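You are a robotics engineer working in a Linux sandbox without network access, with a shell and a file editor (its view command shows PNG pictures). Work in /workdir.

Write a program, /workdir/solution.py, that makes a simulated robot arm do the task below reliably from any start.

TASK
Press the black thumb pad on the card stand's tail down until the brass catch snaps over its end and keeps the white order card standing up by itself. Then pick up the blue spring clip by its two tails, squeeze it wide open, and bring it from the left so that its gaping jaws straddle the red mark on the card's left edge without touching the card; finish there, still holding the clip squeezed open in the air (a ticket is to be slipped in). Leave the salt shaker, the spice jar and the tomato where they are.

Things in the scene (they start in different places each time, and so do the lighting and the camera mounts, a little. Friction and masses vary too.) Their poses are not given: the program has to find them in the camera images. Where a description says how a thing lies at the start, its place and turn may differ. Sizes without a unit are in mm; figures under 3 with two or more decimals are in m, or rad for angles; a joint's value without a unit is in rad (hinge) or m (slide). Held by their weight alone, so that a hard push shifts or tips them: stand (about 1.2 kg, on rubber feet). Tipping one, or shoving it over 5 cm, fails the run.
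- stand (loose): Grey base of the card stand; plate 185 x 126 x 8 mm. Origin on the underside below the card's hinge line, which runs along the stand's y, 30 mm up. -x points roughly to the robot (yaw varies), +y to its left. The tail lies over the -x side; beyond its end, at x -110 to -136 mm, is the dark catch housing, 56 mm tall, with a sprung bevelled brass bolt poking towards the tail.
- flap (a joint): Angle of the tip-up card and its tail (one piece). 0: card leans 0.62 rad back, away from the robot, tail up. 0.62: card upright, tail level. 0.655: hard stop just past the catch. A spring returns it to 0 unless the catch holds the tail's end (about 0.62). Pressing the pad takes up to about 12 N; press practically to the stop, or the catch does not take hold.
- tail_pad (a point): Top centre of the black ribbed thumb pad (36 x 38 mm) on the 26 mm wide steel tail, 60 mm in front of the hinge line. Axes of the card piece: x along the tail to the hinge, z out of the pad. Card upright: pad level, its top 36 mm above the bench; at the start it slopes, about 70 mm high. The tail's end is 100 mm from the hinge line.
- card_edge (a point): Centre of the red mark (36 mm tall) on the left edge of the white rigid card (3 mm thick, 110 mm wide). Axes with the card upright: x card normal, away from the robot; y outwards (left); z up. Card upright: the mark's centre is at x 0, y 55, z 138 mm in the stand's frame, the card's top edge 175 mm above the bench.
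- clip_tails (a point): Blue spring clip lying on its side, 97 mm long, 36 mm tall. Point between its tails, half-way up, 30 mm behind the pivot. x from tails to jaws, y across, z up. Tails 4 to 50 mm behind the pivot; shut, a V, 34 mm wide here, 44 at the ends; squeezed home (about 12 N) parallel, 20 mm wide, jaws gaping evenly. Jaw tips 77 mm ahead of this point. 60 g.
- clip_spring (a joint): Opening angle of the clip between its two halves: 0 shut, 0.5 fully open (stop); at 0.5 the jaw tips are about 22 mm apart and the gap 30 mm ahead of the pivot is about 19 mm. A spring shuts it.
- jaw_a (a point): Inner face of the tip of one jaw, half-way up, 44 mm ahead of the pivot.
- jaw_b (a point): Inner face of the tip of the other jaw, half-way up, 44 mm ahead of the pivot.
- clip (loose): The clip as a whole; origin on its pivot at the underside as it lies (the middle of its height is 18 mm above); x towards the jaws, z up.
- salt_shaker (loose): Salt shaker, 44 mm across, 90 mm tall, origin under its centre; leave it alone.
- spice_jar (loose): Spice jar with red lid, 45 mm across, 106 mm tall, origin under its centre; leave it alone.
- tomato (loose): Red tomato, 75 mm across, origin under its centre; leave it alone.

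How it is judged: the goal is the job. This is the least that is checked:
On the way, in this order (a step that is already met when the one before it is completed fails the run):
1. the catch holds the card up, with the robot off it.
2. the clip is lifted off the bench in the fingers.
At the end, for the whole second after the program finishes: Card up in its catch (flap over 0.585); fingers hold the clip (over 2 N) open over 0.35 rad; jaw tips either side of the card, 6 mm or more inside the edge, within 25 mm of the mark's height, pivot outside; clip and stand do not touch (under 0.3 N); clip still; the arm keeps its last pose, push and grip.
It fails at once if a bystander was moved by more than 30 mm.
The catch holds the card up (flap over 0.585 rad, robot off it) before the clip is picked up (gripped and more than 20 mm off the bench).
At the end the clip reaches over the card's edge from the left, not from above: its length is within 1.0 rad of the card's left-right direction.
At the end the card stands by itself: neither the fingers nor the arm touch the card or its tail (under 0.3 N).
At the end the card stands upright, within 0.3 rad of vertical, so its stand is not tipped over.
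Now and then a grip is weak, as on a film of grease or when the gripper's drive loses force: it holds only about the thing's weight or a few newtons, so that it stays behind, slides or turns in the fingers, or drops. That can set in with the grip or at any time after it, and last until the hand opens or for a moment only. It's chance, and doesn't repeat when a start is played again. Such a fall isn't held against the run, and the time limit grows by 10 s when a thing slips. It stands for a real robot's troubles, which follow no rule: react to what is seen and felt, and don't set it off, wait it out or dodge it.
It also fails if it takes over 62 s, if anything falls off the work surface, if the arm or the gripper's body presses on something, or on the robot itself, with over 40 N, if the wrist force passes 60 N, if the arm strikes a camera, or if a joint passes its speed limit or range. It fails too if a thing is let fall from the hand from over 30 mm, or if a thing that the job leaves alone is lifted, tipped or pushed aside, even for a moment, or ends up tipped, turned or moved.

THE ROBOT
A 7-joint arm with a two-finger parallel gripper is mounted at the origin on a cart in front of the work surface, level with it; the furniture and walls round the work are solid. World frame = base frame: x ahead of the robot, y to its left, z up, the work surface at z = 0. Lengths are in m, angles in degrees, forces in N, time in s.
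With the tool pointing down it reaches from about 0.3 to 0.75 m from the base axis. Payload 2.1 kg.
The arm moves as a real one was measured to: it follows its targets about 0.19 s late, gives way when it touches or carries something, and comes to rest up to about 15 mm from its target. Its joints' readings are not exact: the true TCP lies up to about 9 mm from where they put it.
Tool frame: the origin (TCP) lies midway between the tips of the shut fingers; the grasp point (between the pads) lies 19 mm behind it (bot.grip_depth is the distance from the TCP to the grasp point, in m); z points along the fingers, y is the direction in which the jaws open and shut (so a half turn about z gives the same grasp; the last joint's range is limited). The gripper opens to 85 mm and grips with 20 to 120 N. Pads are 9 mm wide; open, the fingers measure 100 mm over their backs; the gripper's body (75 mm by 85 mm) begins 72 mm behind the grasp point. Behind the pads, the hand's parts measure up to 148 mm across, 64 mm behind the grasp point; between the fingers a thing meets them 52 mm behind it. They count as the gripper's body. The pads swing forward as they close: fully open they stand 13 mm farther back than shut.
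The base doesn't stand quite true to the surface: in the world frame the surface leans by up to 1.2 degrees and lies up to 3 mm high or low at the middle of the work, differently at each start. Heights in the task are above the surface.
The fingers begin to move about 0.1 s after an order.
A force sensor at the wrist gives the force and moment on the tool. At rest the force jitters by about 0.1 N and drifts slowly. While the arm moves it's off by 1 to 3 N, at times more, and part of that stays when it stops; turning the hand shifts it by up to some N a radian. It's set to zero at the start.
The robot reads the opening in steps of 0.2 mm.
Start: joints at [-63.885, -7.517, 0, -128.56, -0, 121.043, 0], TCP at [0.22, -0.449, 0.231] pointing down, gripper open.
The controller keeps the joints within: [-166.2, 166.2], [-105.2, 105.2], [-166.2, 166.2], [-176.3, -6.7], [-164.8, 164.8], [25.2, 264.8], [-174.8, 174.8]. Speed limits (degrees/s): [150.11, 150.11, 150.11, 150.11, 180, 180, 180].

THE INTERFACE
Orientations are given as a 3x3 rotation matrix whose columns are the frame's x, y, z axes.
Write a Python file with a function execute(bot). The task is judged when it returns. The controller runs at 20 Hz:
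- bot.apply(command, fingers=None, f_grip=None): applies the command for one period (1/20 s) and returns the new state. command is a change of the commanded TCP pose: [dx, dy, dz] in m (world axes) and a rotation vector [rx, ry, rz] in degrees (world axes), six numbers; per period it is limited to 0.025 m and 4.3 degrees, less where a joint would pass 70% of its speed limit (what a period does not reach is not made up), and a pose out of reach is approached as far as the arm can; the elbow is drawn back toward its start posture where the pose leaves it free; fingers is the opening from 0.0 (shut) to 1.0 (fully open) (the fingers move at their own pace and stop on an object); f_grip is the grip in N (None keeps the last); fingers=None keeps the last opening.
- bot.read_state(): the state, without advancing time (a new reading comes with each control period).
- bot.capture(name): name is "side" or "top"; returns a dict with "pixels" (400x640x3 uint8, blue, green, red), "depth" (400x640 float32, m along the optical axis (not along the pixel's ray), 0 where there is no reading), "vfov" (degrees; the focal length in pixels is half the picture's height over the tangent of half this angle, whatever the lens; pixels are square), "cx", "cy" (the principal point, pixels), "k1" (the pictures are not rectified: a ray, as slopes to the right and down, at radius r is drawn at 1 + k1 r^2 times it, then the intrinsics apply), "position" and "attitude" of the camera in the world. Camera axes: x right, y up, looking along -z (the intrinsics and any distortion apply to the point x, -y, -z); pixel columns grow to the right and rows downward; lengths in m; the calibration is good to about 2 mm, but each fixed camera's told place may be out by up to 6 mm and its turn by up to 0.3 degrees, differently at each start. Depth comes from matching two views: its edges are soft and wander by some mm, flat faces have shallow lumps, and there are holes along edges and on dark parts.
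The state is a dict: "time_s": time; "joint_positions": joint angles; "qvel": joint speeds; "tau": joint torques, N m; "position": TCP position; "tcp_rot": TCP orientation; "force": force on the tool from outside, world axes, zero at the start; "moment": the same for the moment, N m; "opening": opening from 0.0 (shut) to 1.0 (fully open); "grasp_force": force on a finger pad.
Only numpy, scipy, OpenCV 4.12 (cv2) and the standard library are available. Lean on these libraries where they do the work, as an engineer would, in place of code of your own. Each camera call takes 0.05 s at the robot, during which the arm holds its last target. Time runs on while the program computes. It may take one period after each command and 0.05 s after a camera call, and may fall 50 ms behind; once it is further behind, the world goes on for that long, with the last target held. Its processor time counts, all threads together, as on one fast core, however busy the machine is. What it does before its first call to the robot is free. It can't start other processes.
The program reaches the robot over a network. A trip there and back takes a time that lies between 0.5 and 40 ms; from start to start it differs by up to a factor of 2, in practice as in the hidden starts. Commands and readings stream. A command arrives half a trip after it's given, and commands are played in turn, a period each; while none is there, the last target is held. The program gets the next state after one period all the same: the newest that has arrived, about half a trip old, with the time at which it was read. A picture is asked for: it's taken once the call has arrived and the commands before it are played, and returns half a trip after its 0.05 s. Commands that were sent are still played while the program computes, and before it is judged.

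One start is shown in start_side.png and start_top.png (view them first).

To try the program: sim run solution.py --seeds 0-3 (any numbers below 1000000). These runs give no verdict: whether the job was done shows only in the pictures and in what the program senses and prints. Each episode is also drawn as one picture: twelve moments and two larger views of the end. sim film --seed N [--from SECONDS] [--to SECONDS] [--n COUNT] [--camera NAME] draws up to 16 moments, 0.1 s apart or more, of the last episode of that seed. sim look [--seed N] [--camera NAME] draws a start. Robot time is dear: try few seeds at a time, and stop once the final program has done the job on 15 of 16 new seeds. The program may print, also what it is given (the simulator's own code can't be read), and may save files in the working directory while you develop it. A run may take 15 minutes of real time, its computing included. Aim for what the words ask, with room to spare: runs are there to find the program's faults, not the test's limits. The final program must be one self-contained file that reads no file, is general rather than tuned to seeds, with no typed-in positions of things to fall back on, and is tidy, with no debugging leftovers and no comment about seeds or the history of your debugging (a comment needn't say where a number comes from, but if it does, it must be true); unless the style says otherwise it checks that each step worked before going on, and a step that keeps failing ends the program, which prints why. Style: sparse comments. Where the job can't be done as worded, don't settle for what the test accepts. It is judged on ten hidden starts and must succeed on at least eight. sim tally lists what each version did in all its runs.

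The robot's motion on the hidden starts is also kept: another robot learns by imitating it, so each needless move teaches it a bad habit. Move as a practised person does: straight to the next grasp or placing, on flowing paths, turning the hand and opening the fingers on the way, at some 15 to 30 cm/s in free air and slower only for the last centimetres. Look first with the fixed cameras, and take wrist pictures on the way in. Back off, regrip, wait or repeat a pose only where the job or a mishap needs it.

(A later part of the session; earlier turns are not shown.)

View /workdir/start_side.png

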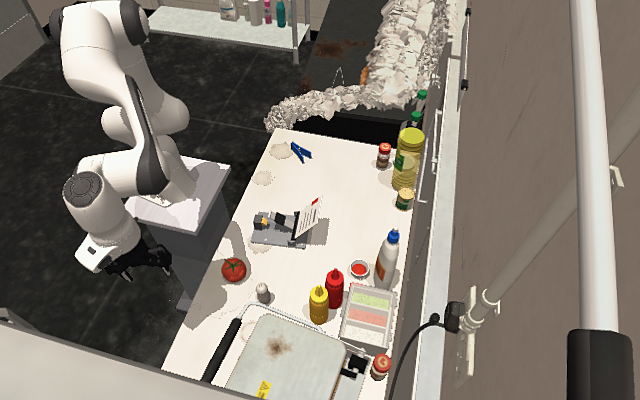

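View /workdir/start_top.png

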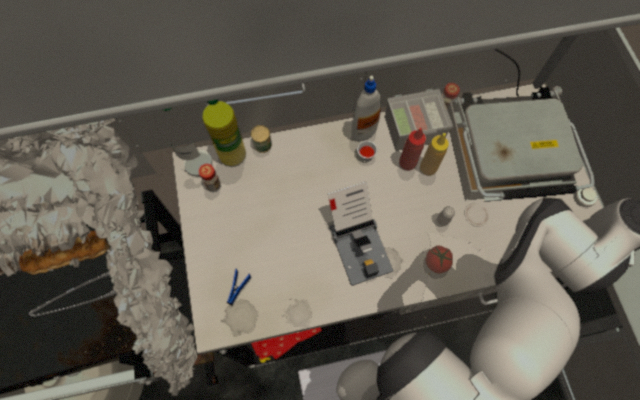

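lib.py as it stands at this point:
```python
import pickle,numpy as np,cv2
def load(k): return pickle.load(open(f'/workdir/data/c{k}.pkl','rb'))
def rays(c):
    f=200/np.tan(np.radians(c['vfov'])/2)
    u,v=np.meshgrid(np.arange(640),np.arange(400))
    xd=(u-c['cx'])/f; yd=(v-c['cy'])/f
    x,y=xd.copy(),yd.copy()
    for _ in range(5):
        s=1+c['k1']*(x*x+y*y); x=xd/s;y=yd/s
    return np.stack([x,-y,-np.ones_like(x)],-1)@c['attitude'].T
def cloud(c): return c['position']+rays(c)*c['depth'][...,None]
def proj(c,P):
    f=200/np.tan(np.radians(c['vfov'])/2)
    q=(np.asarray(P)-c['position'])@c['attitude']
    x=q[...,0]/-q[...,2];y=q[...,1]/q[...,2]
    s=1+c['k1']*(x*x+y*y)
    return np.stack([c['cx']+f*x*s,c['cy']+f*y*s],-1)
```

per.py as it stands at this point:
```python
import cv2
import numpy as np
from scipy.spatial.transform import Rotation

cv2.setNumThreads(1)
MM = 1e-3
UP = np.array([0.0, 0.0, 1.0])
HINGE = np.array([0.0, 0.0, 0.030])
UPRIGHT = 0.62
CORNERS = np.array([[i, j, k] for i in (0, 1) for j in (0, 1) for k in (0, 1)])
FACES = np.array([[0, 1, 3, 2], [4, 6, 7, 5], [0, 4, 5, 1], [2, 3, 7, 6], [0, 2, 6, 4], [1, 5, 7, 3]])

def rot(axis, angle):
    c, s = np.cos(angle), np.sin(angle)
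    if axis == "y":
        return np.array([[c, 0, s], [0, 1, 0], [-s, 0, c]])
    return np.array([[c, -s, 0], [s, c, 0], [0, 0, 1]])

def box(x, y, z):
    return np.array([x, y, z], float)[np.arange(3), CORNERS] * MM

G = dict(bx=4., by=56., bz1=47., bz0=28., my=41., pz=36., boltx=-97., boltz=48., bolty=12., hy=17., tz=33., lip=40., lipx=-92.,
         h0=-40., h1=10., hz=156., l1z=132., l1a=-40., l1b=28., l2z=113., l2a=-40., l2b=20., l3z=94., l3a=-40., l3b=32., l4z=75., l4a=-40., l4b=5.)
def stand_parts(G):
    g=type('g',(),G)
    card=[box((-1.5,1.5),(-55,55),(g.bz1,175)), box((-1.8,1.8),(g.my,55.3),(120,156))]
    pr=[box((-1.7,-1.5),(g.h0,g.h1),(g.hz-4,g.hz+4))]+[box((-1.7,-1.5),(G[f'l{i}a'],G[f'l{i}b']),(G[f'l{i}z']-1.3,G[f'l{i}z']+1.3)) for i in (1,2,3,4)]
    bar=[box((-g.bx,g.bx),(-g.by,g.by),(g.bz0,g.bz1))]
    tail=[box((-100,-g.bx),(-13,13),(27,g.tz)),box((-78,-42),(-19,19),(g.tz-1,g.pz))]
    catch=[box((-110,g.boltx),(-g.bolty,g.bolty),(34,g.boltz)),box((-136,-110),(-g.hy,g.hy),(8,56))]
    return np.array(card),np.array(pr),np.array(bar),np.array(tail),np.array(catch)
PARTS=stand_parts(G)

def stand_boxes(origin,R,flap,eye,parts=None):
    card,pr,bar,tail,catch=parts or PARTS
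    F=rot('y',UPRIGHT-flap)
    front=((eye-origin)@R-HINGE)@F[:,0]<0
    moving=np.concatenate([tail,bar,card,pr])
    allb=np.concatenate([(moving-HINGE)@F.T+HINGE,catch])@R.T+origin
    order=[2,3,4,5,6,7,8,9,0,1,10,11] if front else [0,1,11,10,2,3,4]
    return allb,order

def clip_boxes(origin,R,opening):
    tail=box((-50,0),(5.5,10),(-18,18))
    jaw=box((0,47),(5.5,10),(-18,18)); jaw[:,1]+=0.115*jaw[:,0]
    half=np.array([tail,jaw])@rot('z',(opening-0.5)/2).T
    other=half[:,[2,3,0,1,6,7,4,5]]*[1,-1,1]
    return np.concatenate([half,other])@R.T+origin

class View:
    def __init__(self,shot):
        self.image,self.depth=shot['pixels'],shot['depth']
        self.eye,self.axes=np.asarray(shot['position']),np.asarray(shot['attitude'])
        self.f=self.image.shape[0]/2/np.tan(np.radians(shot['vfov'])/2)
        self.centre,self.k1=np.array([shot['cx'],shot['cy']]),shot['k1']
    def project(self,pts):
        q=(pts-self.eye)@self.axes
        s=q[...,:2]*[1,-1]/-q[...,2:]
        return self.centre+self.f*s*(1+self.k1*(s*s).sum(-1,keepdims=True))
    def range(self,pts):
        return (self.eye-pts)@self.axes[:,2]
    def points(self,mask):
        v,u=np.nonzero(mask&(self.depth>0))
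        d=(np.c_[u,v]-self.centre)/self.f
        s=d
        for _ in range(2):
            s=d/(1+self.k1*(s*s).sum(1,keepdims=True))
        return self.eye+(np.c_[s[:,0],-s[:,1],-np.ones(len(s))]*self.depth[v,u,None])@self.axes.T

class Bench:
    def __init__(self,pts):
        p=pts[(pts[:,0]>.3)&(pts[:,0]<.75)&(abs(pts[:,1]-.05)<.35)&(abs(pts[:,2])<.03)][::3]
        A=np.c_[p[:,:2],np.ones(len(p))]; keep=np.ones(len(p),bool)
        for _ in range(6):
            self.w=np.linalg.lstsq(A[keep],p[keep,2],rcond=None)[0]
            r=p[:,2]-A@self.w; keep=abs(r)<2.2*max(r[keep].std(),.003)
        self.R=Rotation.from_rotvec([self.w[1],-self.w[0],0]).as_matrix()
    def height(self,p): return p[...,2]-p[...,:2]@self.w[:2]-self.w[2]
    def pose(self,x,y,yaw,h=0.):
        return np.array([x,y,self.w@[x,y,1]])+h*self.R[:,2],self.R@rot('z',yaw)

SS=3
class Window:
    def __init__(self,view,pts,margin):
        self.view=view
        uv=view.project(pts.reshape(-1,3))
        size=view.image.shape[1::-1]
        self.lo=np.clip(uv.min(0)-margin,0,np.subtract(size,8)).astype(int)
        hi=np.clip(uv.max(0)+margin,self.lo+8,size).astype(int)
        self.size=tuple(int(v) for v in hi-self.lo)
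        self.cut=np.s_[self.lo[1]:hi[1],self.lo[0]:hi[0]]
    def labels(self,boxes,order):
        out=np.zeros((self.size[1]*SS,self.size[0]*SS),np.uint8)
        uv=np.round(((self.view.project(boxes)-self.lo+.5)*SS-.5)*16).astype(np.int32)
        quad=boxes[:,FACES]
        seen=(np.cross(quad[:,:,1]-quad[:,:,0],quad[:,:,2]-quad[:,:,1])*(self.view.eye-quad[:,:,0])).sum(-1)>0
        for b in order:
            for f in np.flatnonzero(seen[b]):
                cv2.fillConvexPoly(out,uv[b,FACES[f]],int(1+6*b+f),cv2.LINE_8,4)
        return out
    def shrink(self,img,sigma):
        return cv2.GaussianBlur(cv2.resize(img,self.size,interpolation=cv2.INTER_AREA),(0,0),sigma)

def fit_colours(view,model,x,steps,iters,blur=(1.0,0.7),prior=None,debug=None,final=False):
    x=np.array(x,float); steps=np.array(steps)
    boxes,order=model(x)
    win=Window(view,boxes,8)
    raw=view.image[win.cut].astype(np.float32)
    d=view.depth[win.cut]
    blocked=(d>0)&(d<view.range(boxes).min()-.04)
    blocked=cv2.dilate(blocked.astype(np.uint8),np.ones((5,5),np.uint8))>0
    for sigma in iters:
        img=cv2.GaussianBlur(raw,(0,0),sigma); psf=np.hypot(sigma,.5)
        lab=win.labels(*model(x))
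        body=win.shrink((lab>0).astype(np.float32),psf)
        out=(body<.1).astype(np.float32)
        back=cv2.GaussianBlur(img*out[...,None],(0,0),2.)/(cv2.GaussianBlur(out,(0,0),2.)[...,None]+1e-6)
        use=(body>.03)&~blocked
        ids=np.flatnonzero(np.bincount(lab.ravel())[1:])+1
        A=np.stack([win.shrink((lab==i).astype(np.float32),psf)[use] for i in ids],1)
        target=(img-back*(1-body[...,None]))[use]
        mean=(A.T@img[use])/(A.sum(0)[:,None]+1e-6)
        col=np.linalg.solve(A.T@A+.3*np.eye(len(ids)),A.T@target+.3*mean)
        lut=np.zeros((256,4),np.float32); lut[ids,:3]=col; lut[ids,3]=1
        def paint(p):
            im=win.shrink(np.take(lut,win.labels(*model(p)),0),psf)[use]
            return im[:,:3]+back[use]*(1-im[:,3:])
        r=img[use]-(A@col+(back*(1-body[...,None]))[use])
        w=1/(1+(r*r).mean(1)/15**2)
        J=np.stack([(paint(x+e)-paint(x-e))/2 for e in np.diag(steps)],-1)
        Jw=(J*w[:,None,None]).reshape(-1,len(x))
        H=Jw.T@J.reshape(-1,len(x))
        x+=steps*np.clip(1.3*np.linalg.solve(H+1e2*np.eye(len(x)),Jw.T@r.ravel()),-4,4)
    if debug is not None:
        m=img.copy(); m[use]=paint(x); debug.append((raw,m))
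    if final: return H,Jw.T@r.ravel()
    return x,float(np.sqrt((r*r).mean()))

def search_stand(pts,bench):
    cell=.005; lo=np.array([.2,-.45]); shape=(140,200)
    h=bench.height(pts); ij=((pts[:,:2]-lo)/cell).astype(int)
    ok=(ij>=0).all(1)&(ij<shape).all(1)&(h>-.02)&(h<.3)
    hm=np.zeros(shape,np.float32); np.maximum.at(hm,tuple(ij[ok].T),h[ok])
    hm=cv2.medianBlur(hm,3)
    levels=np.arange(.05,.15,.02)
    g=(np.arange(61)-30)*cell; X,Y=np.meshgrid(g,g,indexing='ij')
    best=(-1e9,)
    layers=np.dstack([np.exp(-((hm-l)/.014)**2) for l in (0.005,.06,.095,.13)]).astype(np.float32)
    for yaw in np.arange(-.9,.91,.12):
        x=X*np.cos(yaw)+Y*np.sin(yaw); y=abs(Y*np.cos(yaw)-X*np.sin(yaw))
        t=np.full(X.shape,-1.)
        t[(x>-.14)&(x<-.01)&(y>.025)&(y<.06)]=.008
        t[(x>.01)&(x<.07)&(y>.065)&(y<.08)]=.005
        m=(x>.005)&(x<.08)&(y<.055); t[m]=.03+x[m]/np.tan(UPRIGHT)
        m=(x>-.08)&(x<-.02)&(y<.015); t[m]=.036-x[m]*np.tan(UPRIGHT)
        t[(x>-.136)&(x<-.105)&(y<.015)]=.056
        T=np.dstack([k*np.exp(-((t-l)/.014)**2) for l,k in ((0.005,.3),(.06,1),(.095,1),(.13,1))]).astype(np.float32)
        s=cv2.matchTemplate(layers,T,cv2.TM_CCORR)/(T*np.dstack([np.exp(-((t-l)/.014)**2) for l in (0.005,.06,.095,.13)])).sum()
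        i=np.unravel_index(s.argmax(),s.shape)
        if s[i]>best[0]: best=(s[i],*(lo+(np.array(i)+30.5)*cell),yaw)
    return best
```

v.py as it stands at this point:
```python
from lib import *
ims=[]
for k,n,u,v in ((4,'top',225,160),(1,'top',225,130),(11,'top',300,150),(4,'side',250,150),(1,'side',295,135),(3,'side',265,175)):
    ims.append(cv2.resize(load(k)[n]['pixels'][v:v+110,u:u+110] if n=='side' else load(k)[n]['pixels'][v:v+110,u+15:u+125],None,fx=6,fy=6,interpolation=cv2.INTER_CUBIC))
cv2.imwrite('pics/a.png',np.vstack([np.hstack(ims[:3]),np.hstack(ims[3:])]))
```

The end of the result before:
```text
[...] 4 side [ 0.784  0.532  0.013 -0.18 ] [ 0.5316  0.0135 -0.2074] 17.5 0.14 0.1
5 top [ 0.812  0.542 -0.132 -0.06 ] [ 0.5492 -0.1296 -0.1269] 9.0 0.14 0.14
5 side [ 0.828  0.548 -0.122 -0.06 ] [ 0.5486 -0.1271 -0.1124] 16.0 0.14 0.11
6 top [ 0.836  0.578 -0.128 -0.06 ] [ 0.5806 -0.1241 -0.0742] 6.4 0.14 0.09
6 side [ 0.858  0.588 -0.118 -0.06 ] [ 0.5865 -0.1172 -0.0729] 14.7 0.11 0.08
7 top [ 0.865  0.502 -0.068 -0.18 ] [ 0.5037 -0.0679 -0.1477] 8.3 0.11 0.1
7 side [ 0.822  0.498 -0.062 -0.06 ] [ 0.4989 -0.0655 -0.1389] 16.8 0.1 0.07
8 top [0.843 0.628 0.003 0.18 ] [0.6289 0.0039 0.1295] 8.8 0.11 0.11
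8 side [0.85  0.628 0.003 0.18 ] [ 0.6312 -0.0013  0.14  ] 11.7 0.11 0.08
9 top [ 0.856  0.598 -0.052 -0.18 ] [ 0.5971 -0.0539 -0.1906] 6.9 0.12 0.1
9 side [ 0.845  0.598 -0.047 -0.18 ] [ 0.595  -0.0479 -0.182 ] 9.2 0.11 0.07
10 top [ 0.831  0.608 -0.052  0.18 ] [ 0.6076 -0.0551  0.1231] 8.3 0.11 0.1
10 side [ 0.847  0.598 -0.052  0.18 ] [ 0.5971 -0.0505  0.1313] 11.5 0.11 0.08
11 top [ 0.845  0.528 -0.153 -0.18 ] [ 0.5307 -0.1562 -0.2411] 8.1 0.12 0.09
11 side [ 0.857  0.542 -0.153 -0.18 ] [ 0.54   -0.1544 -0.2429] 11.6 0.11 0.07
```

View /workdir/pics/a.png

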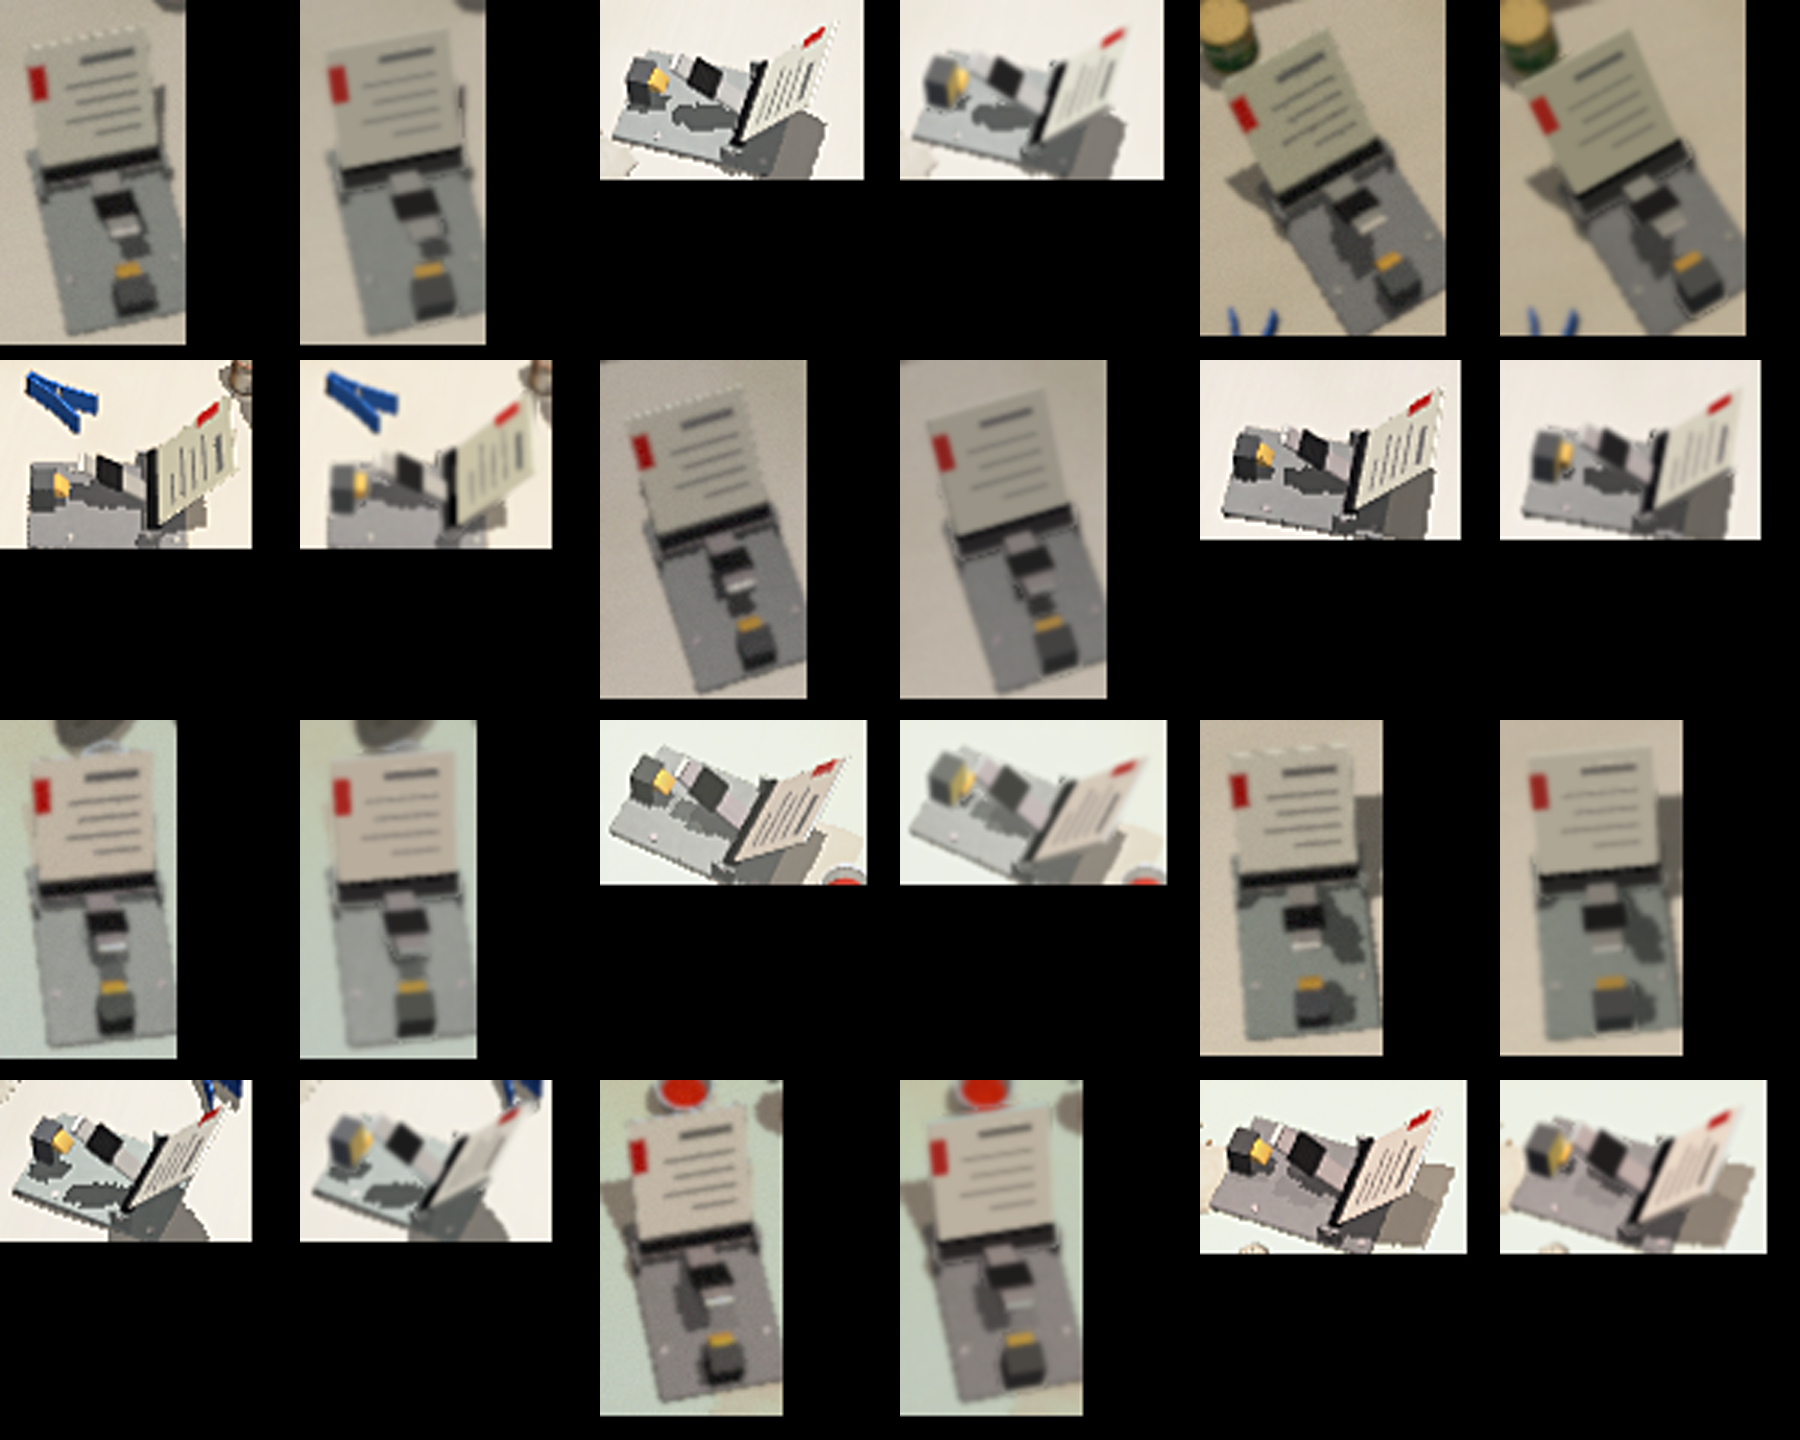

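```bash
cd /workdir; python3 - <<'E'
s=open('per.py').read()
s=s.replace("    return np.array(card),","    catch[0][[5,7],2]=g.boltz2*MM; catch[0][[0,2,4,6],2]=g.boltz0*MM\n    return np.array(card),").replace("lip=40., lipx=-92.,","boltz2=38., boltz0=34., tz0=27., px=18., py=19.,")
s=s.replace("(27,g.tz)),box((-78,-42),(-19,19)","(g.tz0,g.tz)),box((-60-g.px,-60+g.px),(-g.py,g.py)")
s+='''
def blueness(image):
    b,g,r=cv2.split(image.astype(np.float32))
    return (b-r)/(b+r+40)

CG=dict(inner=5.5,outer=10.,slope=11.5,tip=47.,end=50.)
def clip_boxes(origin,R,opening,G=CG):
    tail=box((-G['end'],0),(G['inner'],G['outer']),(-18,18))
    jaw=box((0,G['tip']),(G['inner'],G['outer']),(-18,18)); jaw[:,1]+=G['slope']/100*jaw[:,0]
    half=np.array([tail,jaw])@rot('z',(opening-0.5)/2).T
    other=half[:,[2,3,0,1,6,7,4,5]]*[1,-1,1]
    return np.concatenate([half,other])@R.T+origin
'''
open('per.py','w').write(s)
E
cat > cal.py <<'E'
from per import *; import pickle,per
res=pickle.load(open('res.pkl','rb'))
G=dict(per.G); keys=[k for k in G if k not in('pz','boltz0')]
X={k:v[2] for k,v in res.items()}
for it in range(8):
    HH=np.eye(len(keys))*2e3;gg=np.zeros(len(keys)); rs=[]
    for k,(v,b,_) in res.items():
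        P=stand_parts(G)
        X[k],r=fit_colours(v,lambda p:stand_boxes(*b.pose(*p),0,v.eye,P),X[k],[.001,.001,.01],[.7,.7]);rs.append(r)
        H,g=fit_colours(v,lambda p:stand_boxes(*b.pose(*p[:3]),0,v.eye,stand_parts({**G,**dict(zip(keys,p[3:]))})),[*X[k],*[G[q] for q in keys]],[.001,.001,.01]+[1]*len(keys),[.7],final=True)
        K=H[3:,:3]@np.linalg.inv(H[:3,:3]);HH+=H[3:,3:]-K@H[:3,3:];gg+=g[3:]-K@g[:3]
    dx=np.clip(1.5*np.linalg.solve(HH,gg),-2,2)
    for q,e in zip(keys,dx):G[q]=round(float(G[q]+e),2)
    D=np.array([X[k,'top']-X[k,'side'] for k in range(12)])
    print(np.mean(rs[::2]),np.mean(rs[1::2]),D.mean(0).round(4),D.std(0).round(4))
print(G)
E
OMP_NUM_THREADS=1 OPENBLAS_NUM_THREADS=1 python3 cal.py
cat > v.py <<'E'
from per import *; from lib import load; import pickle
res=pickle.load(open('res.pkl','rb'))
t=[]
for k in (0,3,4,6,9,10):
  for n in ('top','side'):
    v,b,x=res[k,n]; B=blueness(v.image)
    m=(B>.2).astype(np.uint8); N,L,st,c=cv2.connectedComponentsWithStats(m)
    for i in range(1,N):
        if st[i,4]<25: continue
        p=v.points(L==i)
        if len(p)==0: continue
        h=b.height(p); print(k,n,st[i,4],np.median(p,0).round(3),np.median(h).round(3),np.percentile(B[L==i],[50,90]).round(2))
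        if 0<np.median(h)<.05:
            u,w=c[i].astype(int); cut=np.s_[w-25:w+25,u-25:u+25]
            t.append(cv2.resize(np.vstack([v.image[cut],cv2.applyColorMap(np.clip((B[cut]+.2)*300,0,255).astype(np.uint8),cv2.COLORMAP_TURBO)]),None,fx=6,fy=6,interpolation=0))
cv2.imwrite('pics/a.png',np.vstack([np.hstack(t[:6]),np.hstack(t[6:12])]))
E
python3 v.py
```

View /workdir/pics/a.png

```text
8.3399499918367 13.881457632317385 [-0.0008 -0.0017 -0.0052] [0.0057 0.0047 0.0057]
7.282085917220539 12.80623821773757 [-0.0007 -0.0019 -0.0036] [0.0057 0.0048 0.0057]
6.544688883103089 12.410049836424884 [-0.0005 -0.0021 -0.0029] [0.0058 0.0048 0.0054]
5.962382203167465 12.04219769600625 [-0.0004 -0.0021 -0.0025] [0.0058 0.0048 0.0053]
5.534752478343961 11.814127211441013 [-0.0003 -0.0021 -0.0019] [0.0058 0.0048 0.0054]
5.374253269440101 11.682276371473135 [-0.0003 -0.0021 -0.002 ] [0.0058 0.0048 0.0058]
5.288917501699775 11.57013772614719 [-0.0004 -0.002  -0.0021] [0.0058 0.0048 0.0056]
5.239220980110622 11.510409830239965 [-0.0004 -0.002  -0.0021] [0.0058 0.0048 0.0055]
{'bx': 5.7, 'by': 56.11, 'bz1': 49.06, 'bz0': 34.51, 'my': 40.41, 'pz': 36.0, 'boltx': -95.12, 'boltz': 51.14, 'bolty': 10.08, 'hy': 15.18, 'tz': 32.36, 'boltz2': 39.43, 'boltz0': 34.0, 'tz0': 29.06, 'px': 16.51, 'py': 18.38, 'h0': -41.31, 'h1': 8.12, 'hz': 152.78, 'l1z': 128.52, 'l1a': -41.33, 'l1b': 25.09, 'l2z': 110.57, 'l2a': -41.31, 'l2b': 16.88, 'l3z': 92.48, 'l3a': -41.66, 'l3b': 28.72, 'l4z': 74.61, 'l4a': -41.39, 'l4b': 2.88}
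0 top 123 [ 0.791 -0.18   0.258] 0.256 [0.54 0.63]
0 top 109 [0.797 0.223 0.338] 0.332 [0.35 0.45]
0 top 117 [0.805 0.334 0.34 ] 0.333 [0.32 0.43]
0 top 158 [0.494 0.332 0.028] 0.02 [0.31 0.48]
0 side 146 [-0.441  2.462 -0.593] -0.631 [0.38 0.45]
0 side 70 [0.803 0.34  0.331] 0.331 [0.26 0.37]
0 side 73 [0.79  0.229 0.33 ] 0.332 [0.25 0.38]
0 side 227 [0.498 0.34  0.022] 0.021 [0.47 0.57]
0 side 121 [ 0.794 -0.185  0.251] 0.259 [0.53 0.65]
3 top 113 [ 0.78  -0.175  0.251] 0.256 [0.57 0.65]
3 top 126 [0.508 0.251 0.018] 0.022 [0.29 0.43]
3 side 93 [-0.448  2.433 -0.642] -0.652 [0.24 0.29]
3 side 46 [0.505 0.249 0.031] 0.03 [0.34 0.43]
3 side 108 [ 0.795 -0.192  0.259] 0.26 [0.3  0.44]
4 top 118 [ 0.788 -0.178  0.262] 0.259 [0.54 0.65]
4 top 28 [0.599 0.183 0.032] 0.023 [0.33 0.4 ]
4 top 166 [0.565 0.198 0.032] 0.024 [0.41 0.52]
4 side 171 [-0.426  2.454 -0.57 ] -0.606 [0.38 0.48]
4 side 64 [0.805 0.346 0.331] 0.327 [0.26 0.33]
4 side 72 [0.801 0.231 0.331] 0.329 [0.24 0.3 ]
4 side 152 [0.58  0.196 0.02 ] 0.02 [0.46 0.59]
4 side 116 [ 0.799 -0.185  0.255] 0.261 [0.52 0.64]
6 top 114 [ 0.791 -0.176  0.261] 0.256 [0.36 0.46]
6 top 99 [0.615 0.291 0.031] 0.024 [0.23 0.31]
6 side 176 [-0.43   2.466 -0.598] -0.611 [0.41 0.48]
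6 side 65 [0.814 0.346 0.328] 0.33 [0.27 0.35]
6 side 73 [0.803 0.227 0.329] 0.332 [0.26 0.32]
6 side 208 [0.638 0.294 0.022] 0.023 [0.5  0.62]
6 side 118 [ 0.804 -0.184  0.256] 0.26 [0.57 0.67]
9 top 43 [0.462 0.186 0.027] 0.024 [0.23 0.27]
9 side 35 [-0.439  2.438 -0.506] -0.549 [0.23 0.27]
9 side 38 [-0.463  2.456 -0.622] -0.666 [0.22 0.25]
9 side 110 [ 0.795 -0.183  0.257] 0.259 [0.26 0.34]
10 top 119 [ 0.796 -0.171  0.258] 0.257 [0.5  0.62]
10 top 101 [0.804 0.231 0.326] 0.328 [0.36 0.48]
10 top 113 [0.813 0.343 0.326] 0.329 [0.34 0.44]
10 top 39 [0.639 0.216 0.019] 0.019 [0.3  0.36]
10 side 157 [-0.462  2.457 -0.605] -0.607 [0.25 0.31]
10 side 91 [ 0.797 -0.182  0.253] 0.262 [0.29 0.42]
Traceback (most recent call last):
  File "/workdir/v.py", line 16, in <module>
    cv2.imwrite('pics/a.png',np.vstack([np.hstack(t[:6]),np.hstack(t[6:12])]))
                             ~~~~~~~~~^^^^^^^^^^^^^^^^^^^^^^^^^^^^^^^^^^^^^^^
ValueError: all the input array dimensions except for the concatenation axis must match exactly, but along dimension 1, the array at index 0 has size 1800 and the array at index 1 has size 1500
```

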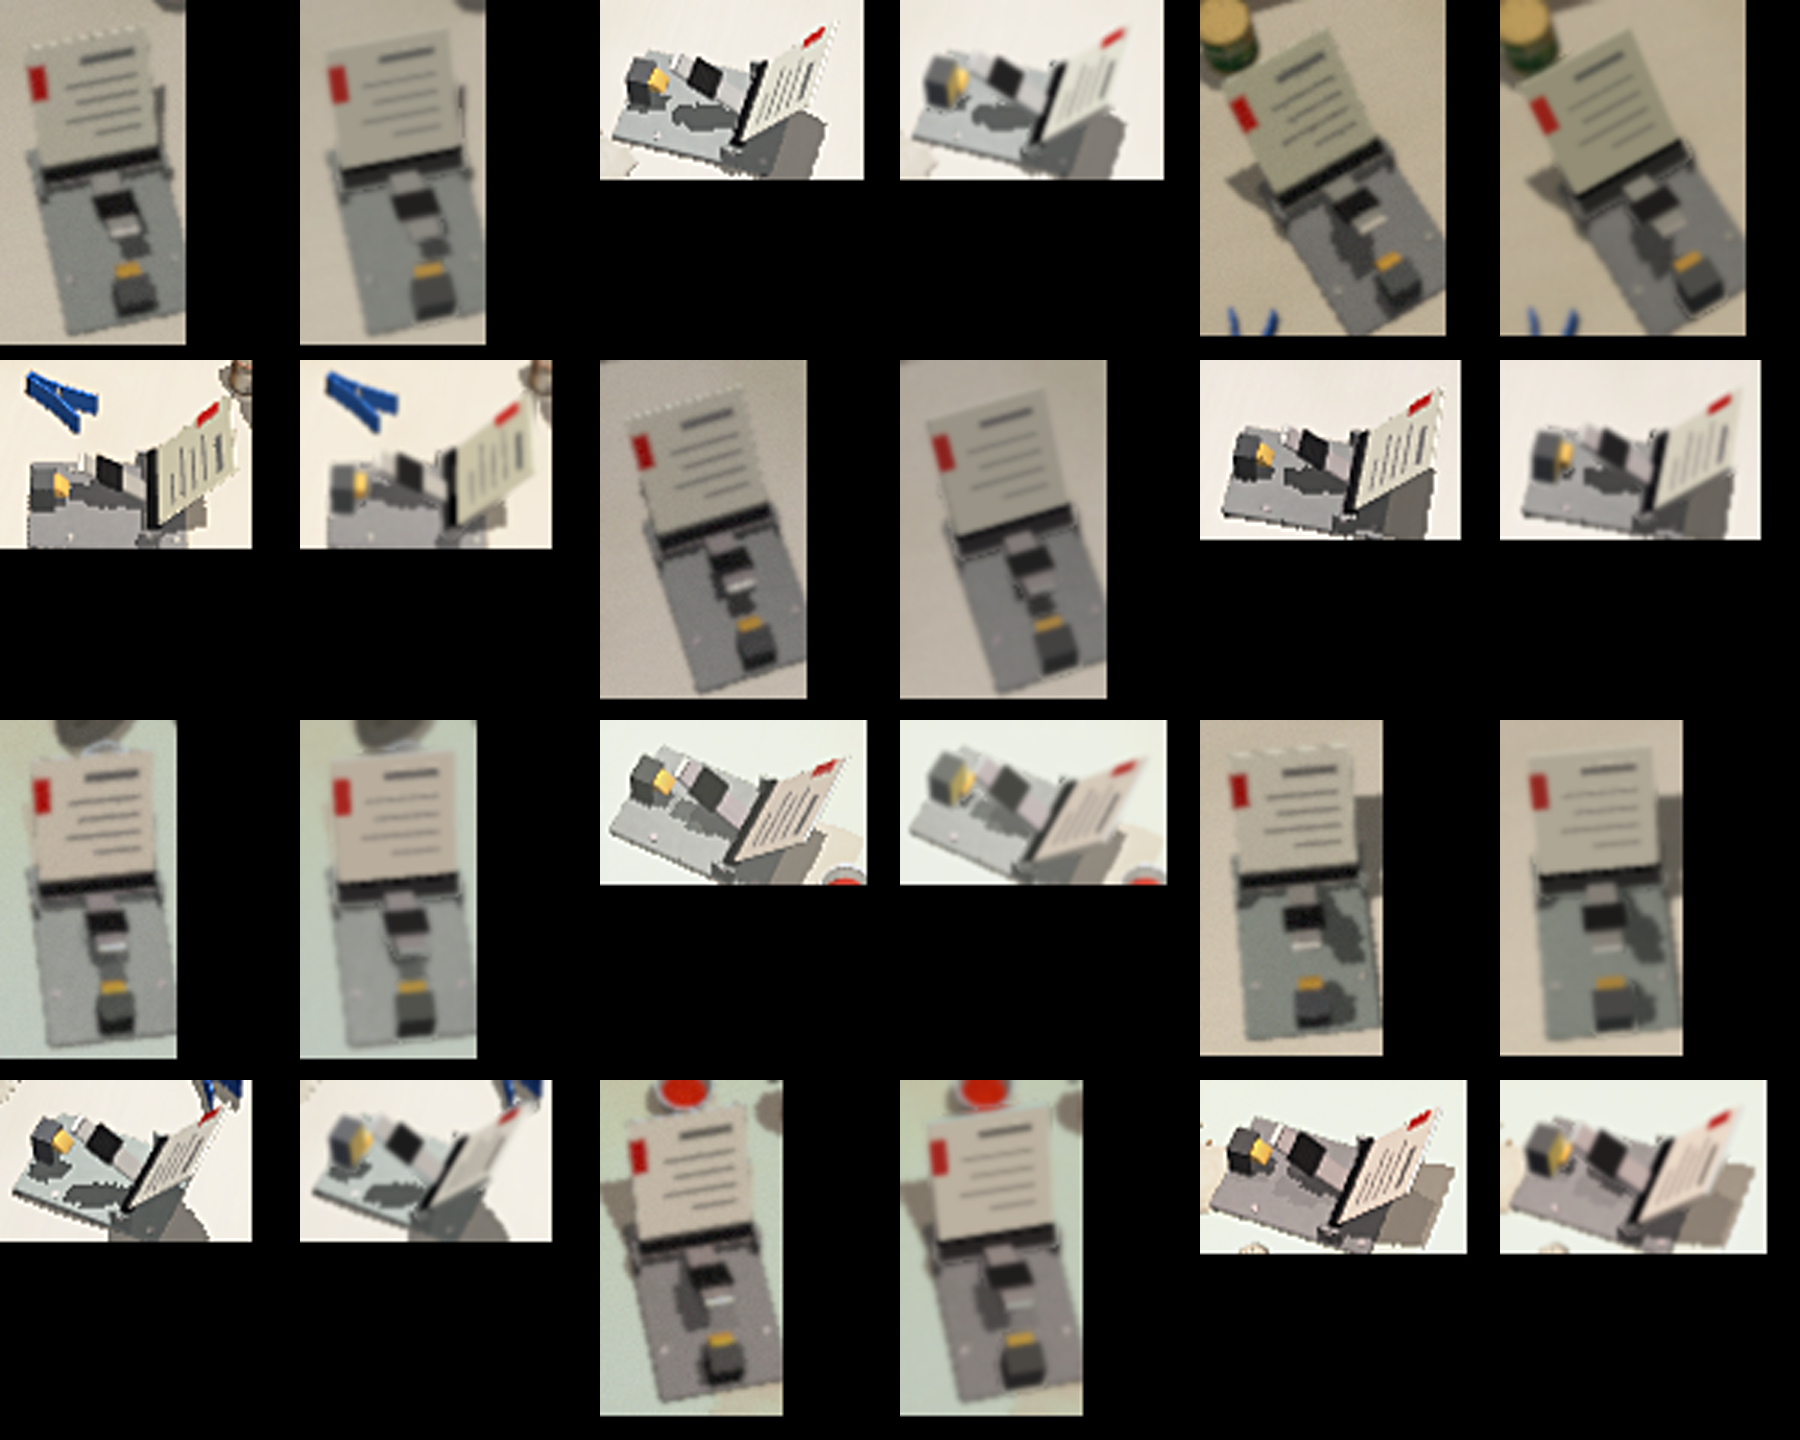

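```bash
cd /workdir; cat > v.py <<'E'
from per import *; from lib import load; import pickle
res=pickle.load(open('res.pkl','rb'))
t=[]
for k in range(12):
  for n in ('top','side'):
    v,b,x=res[k,n]
    g=np.array([b.pose(xx,yy,0)[0] for xx in np.linspace(.38,.7,12) for yy in np.linspace(-.1,.33,12)])
    uv=v.project(g).round().astype(int); wh=np.median(v.image[uv[:,1],uv[:,0]],0)
    I=v.image/wh; B=(I[...,0]-I[...,2]).astype(np.float32)
    m=(cv2.GaussianBlur(B,(0,0),1)>.09).astype(np.uint8); N,L,st,c=cv2.connectedComponentsWithStats(m)
    for i in range(1,N):
        if st[i,4]<15: continue
        p=v.points(L==i)
        if len(p)==0: continue
        h=b.height(p)
        if -.01<np.median(h)<.1 and .3<np.median(p[:,0])<.8:
            print(k,n,wh,st[i,4],np.median(p,0).round(3),np.median(h).round(3),np.percentile(B[L==i],[50,90]).round(2))
            u,w=c[i].astype(int); cut=np.s_[w-25:w+25,u-25:u+25]
            if np.median(p[:,1])>.1 and st[i,4]>60: t.append(cv2.resize(np.vstack([v.image[cut],cv2.applyColorMap(np.clip((B[cut]+.1)*400,0,255).astype(np.uint8),cv2.COLORMAP_TURBO)]),None,fx=5,fy=5,interpolation=0))
cv2.imwrite('pics/a.png',np.vstack([np.hstack(t[i*8:i*8+8]) for i in range(3)]))
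E
python3 v.py
```

View /workdir/pics/a.png

```text
0 top [162.  180.  189.5] 345 [0.504 0.335 0.024] 0.017 [0.26 0.48]
0 top [162.  180.  189.5] 21 [ 0.438 -0.011  0.012] 0.007 [0.09 0.1 ]
0 side [225. 234. 240.] 287 [0.497 0.342 0.019] 0.018 [0.36 0.47]
1 top [149. 173. 186.] 491 [0.573 0.032 0.007] 0.011 [0.1  0.11]
1 top [149. 173. 186.] 431 [0.555 0.111 0.006] 0.01 [0.1  0.11]
1 top [149. 173. 186.] 334 [0.502 0.215 0.016] 0.019 [0.3  0.54]
1 side [219.  235.5 244. ] 277 [0.513 0.203 0.015] 0.02 [0.41 0.62]
2 top [164. 178. 187.] 351 [0.466 0.322 0.022] 0.023 [0.28 0.44]
2 side [219. 229. 236.] 231 [0.476 0.319 0.017] 0.023 [0.28 0.54]
3 top [185.5 200.  191. ] 269 [0.515 0.255 0.014] 0.018 [0.25 0.43]
3 side [226. 238. 236.] 256 [0.523 0.247 0.025] 0.024 [0.16 0.54]
4 top [167. 188. 199.] 19 [0.775 0.351 0.031] 0.019 [0.1  0.11]
4 top [167. 188. 199.] 368 [0.575 0.189 0.028] 0.02 [0.28 0.46]
4 top [167. 188. 199.] 35 [ 0.506 -0.035  0.015] 0.01 [0.1 0.1]
4 top [167. 188. 199.] 633 [0.463 0.055 0.015] 0.009 [0.1  0.11]
4 top [167. 188. 199.] 60 [ 0.407 -0.017  0.014] 0.009 [0.1 0.1]
4 top [167. 188. 199.] 33 [0.339 0.465 0.096] 0.083 [0.13 0.15]
4 top [167. 188. 199.] 22 [0.303 0.539 0.079] 0.066 [0.14 0.17]
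4 side [227.5 238.  243. ] 211 [0.579 0.199 0.018] 0.018 [0.28 0.52]
5 top [182. 201. 192.] 315 [0.411 0.181 0.017] 0.02 [0.27 0.46]
5 top [182. 201. 192.] 24 [0.392 0.557 0.097] 0.095 [0.11 0.13]
5 side [224.5 240.  237. ] 197 [0.412 0.179 0.024] 0.021 [0.28 0.62]
5 side [224.5 240.  237. ] 375 [ 0.76  -0.521  0.007] 0.018 [0.1 0.1]
6 top [165. 168. 165.] 259 [0.625 0.289 0.028] 0.021 [0.21 0.33]
6 side [232. 238. 238.] 264 [0.637 0.295 0.02 ] 0.021 [0.3  0.57]
7 top [159. 174. 179.] 48 [0.771 0.332 0.032] 0.022 [0.09 0.1 ]
7 top [159. 174. 179.] 297 [0.501 0.297 0.023] 0.017 [0.23 0.48]
7 top [159. 174. 179.] 28 [0.389 0.559 0.103] 0.094 [0.12 0.12]
7 side [226. 236. 241.] 248 [0.495 0.296 0.026] 0.024 [0.15 0.45]
8 top [180.  207.5 196. ] 253 [0.471 0.229 0.021] 0.019 [0.24 0.38]
8 top [180.  207.5 196. ] 49 [0.392 0.557 0.096] 0.094 [0.15 0.18]
8 side [212. 233. 233.] 227 [0.481 0.221 0.023] 0.025 [0.14 0.47]
8 side [212. 233. 233.] 30 [ 0.744 -0.477  0.031] 0.034 [0.16 0.18]
8 side [212. 233. 233.] 661 [ 0.762 -0.538  0.018] 0.02 [0.17 0.17]
9 top [155. 174. 187.] 292 [0.475 0.18  0.017] 0.015 [0.24 0.44]
9 top [155. 174. 187.] 36 [0.396 0.563 0.098] 0.09 [0.13 0.16]
9 side [209.5 228.  238. ] 277 [0.477 0.181 0.032] 0.025 [0.19 0.32]
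10 top [183. 203. 199.] 225 [0.646 0.203 0.017] 0.016 [0.2  0.37]
10 side [221.5 232.  239. ] 252 [0.636 0.206 0.017] 0.025 [0.13 0.42]
11 top [156. 170. 180.] 783 [ 0.461 -0.108  0.003] 0.009 [0.11 0.12]
11 top [156. 170. 180.] 73 [ 0.488 -0.197  0.003] 0.008 [0.11 0.12]
11 top [156. 170. 180.] 354 [0.493 0.242 0.009] 0.018 [0.32 0.56]
11 side [224.5 234.  241. ] 268 [0.507 0.243 0.018] 0.022 [0.25 0.46]
```

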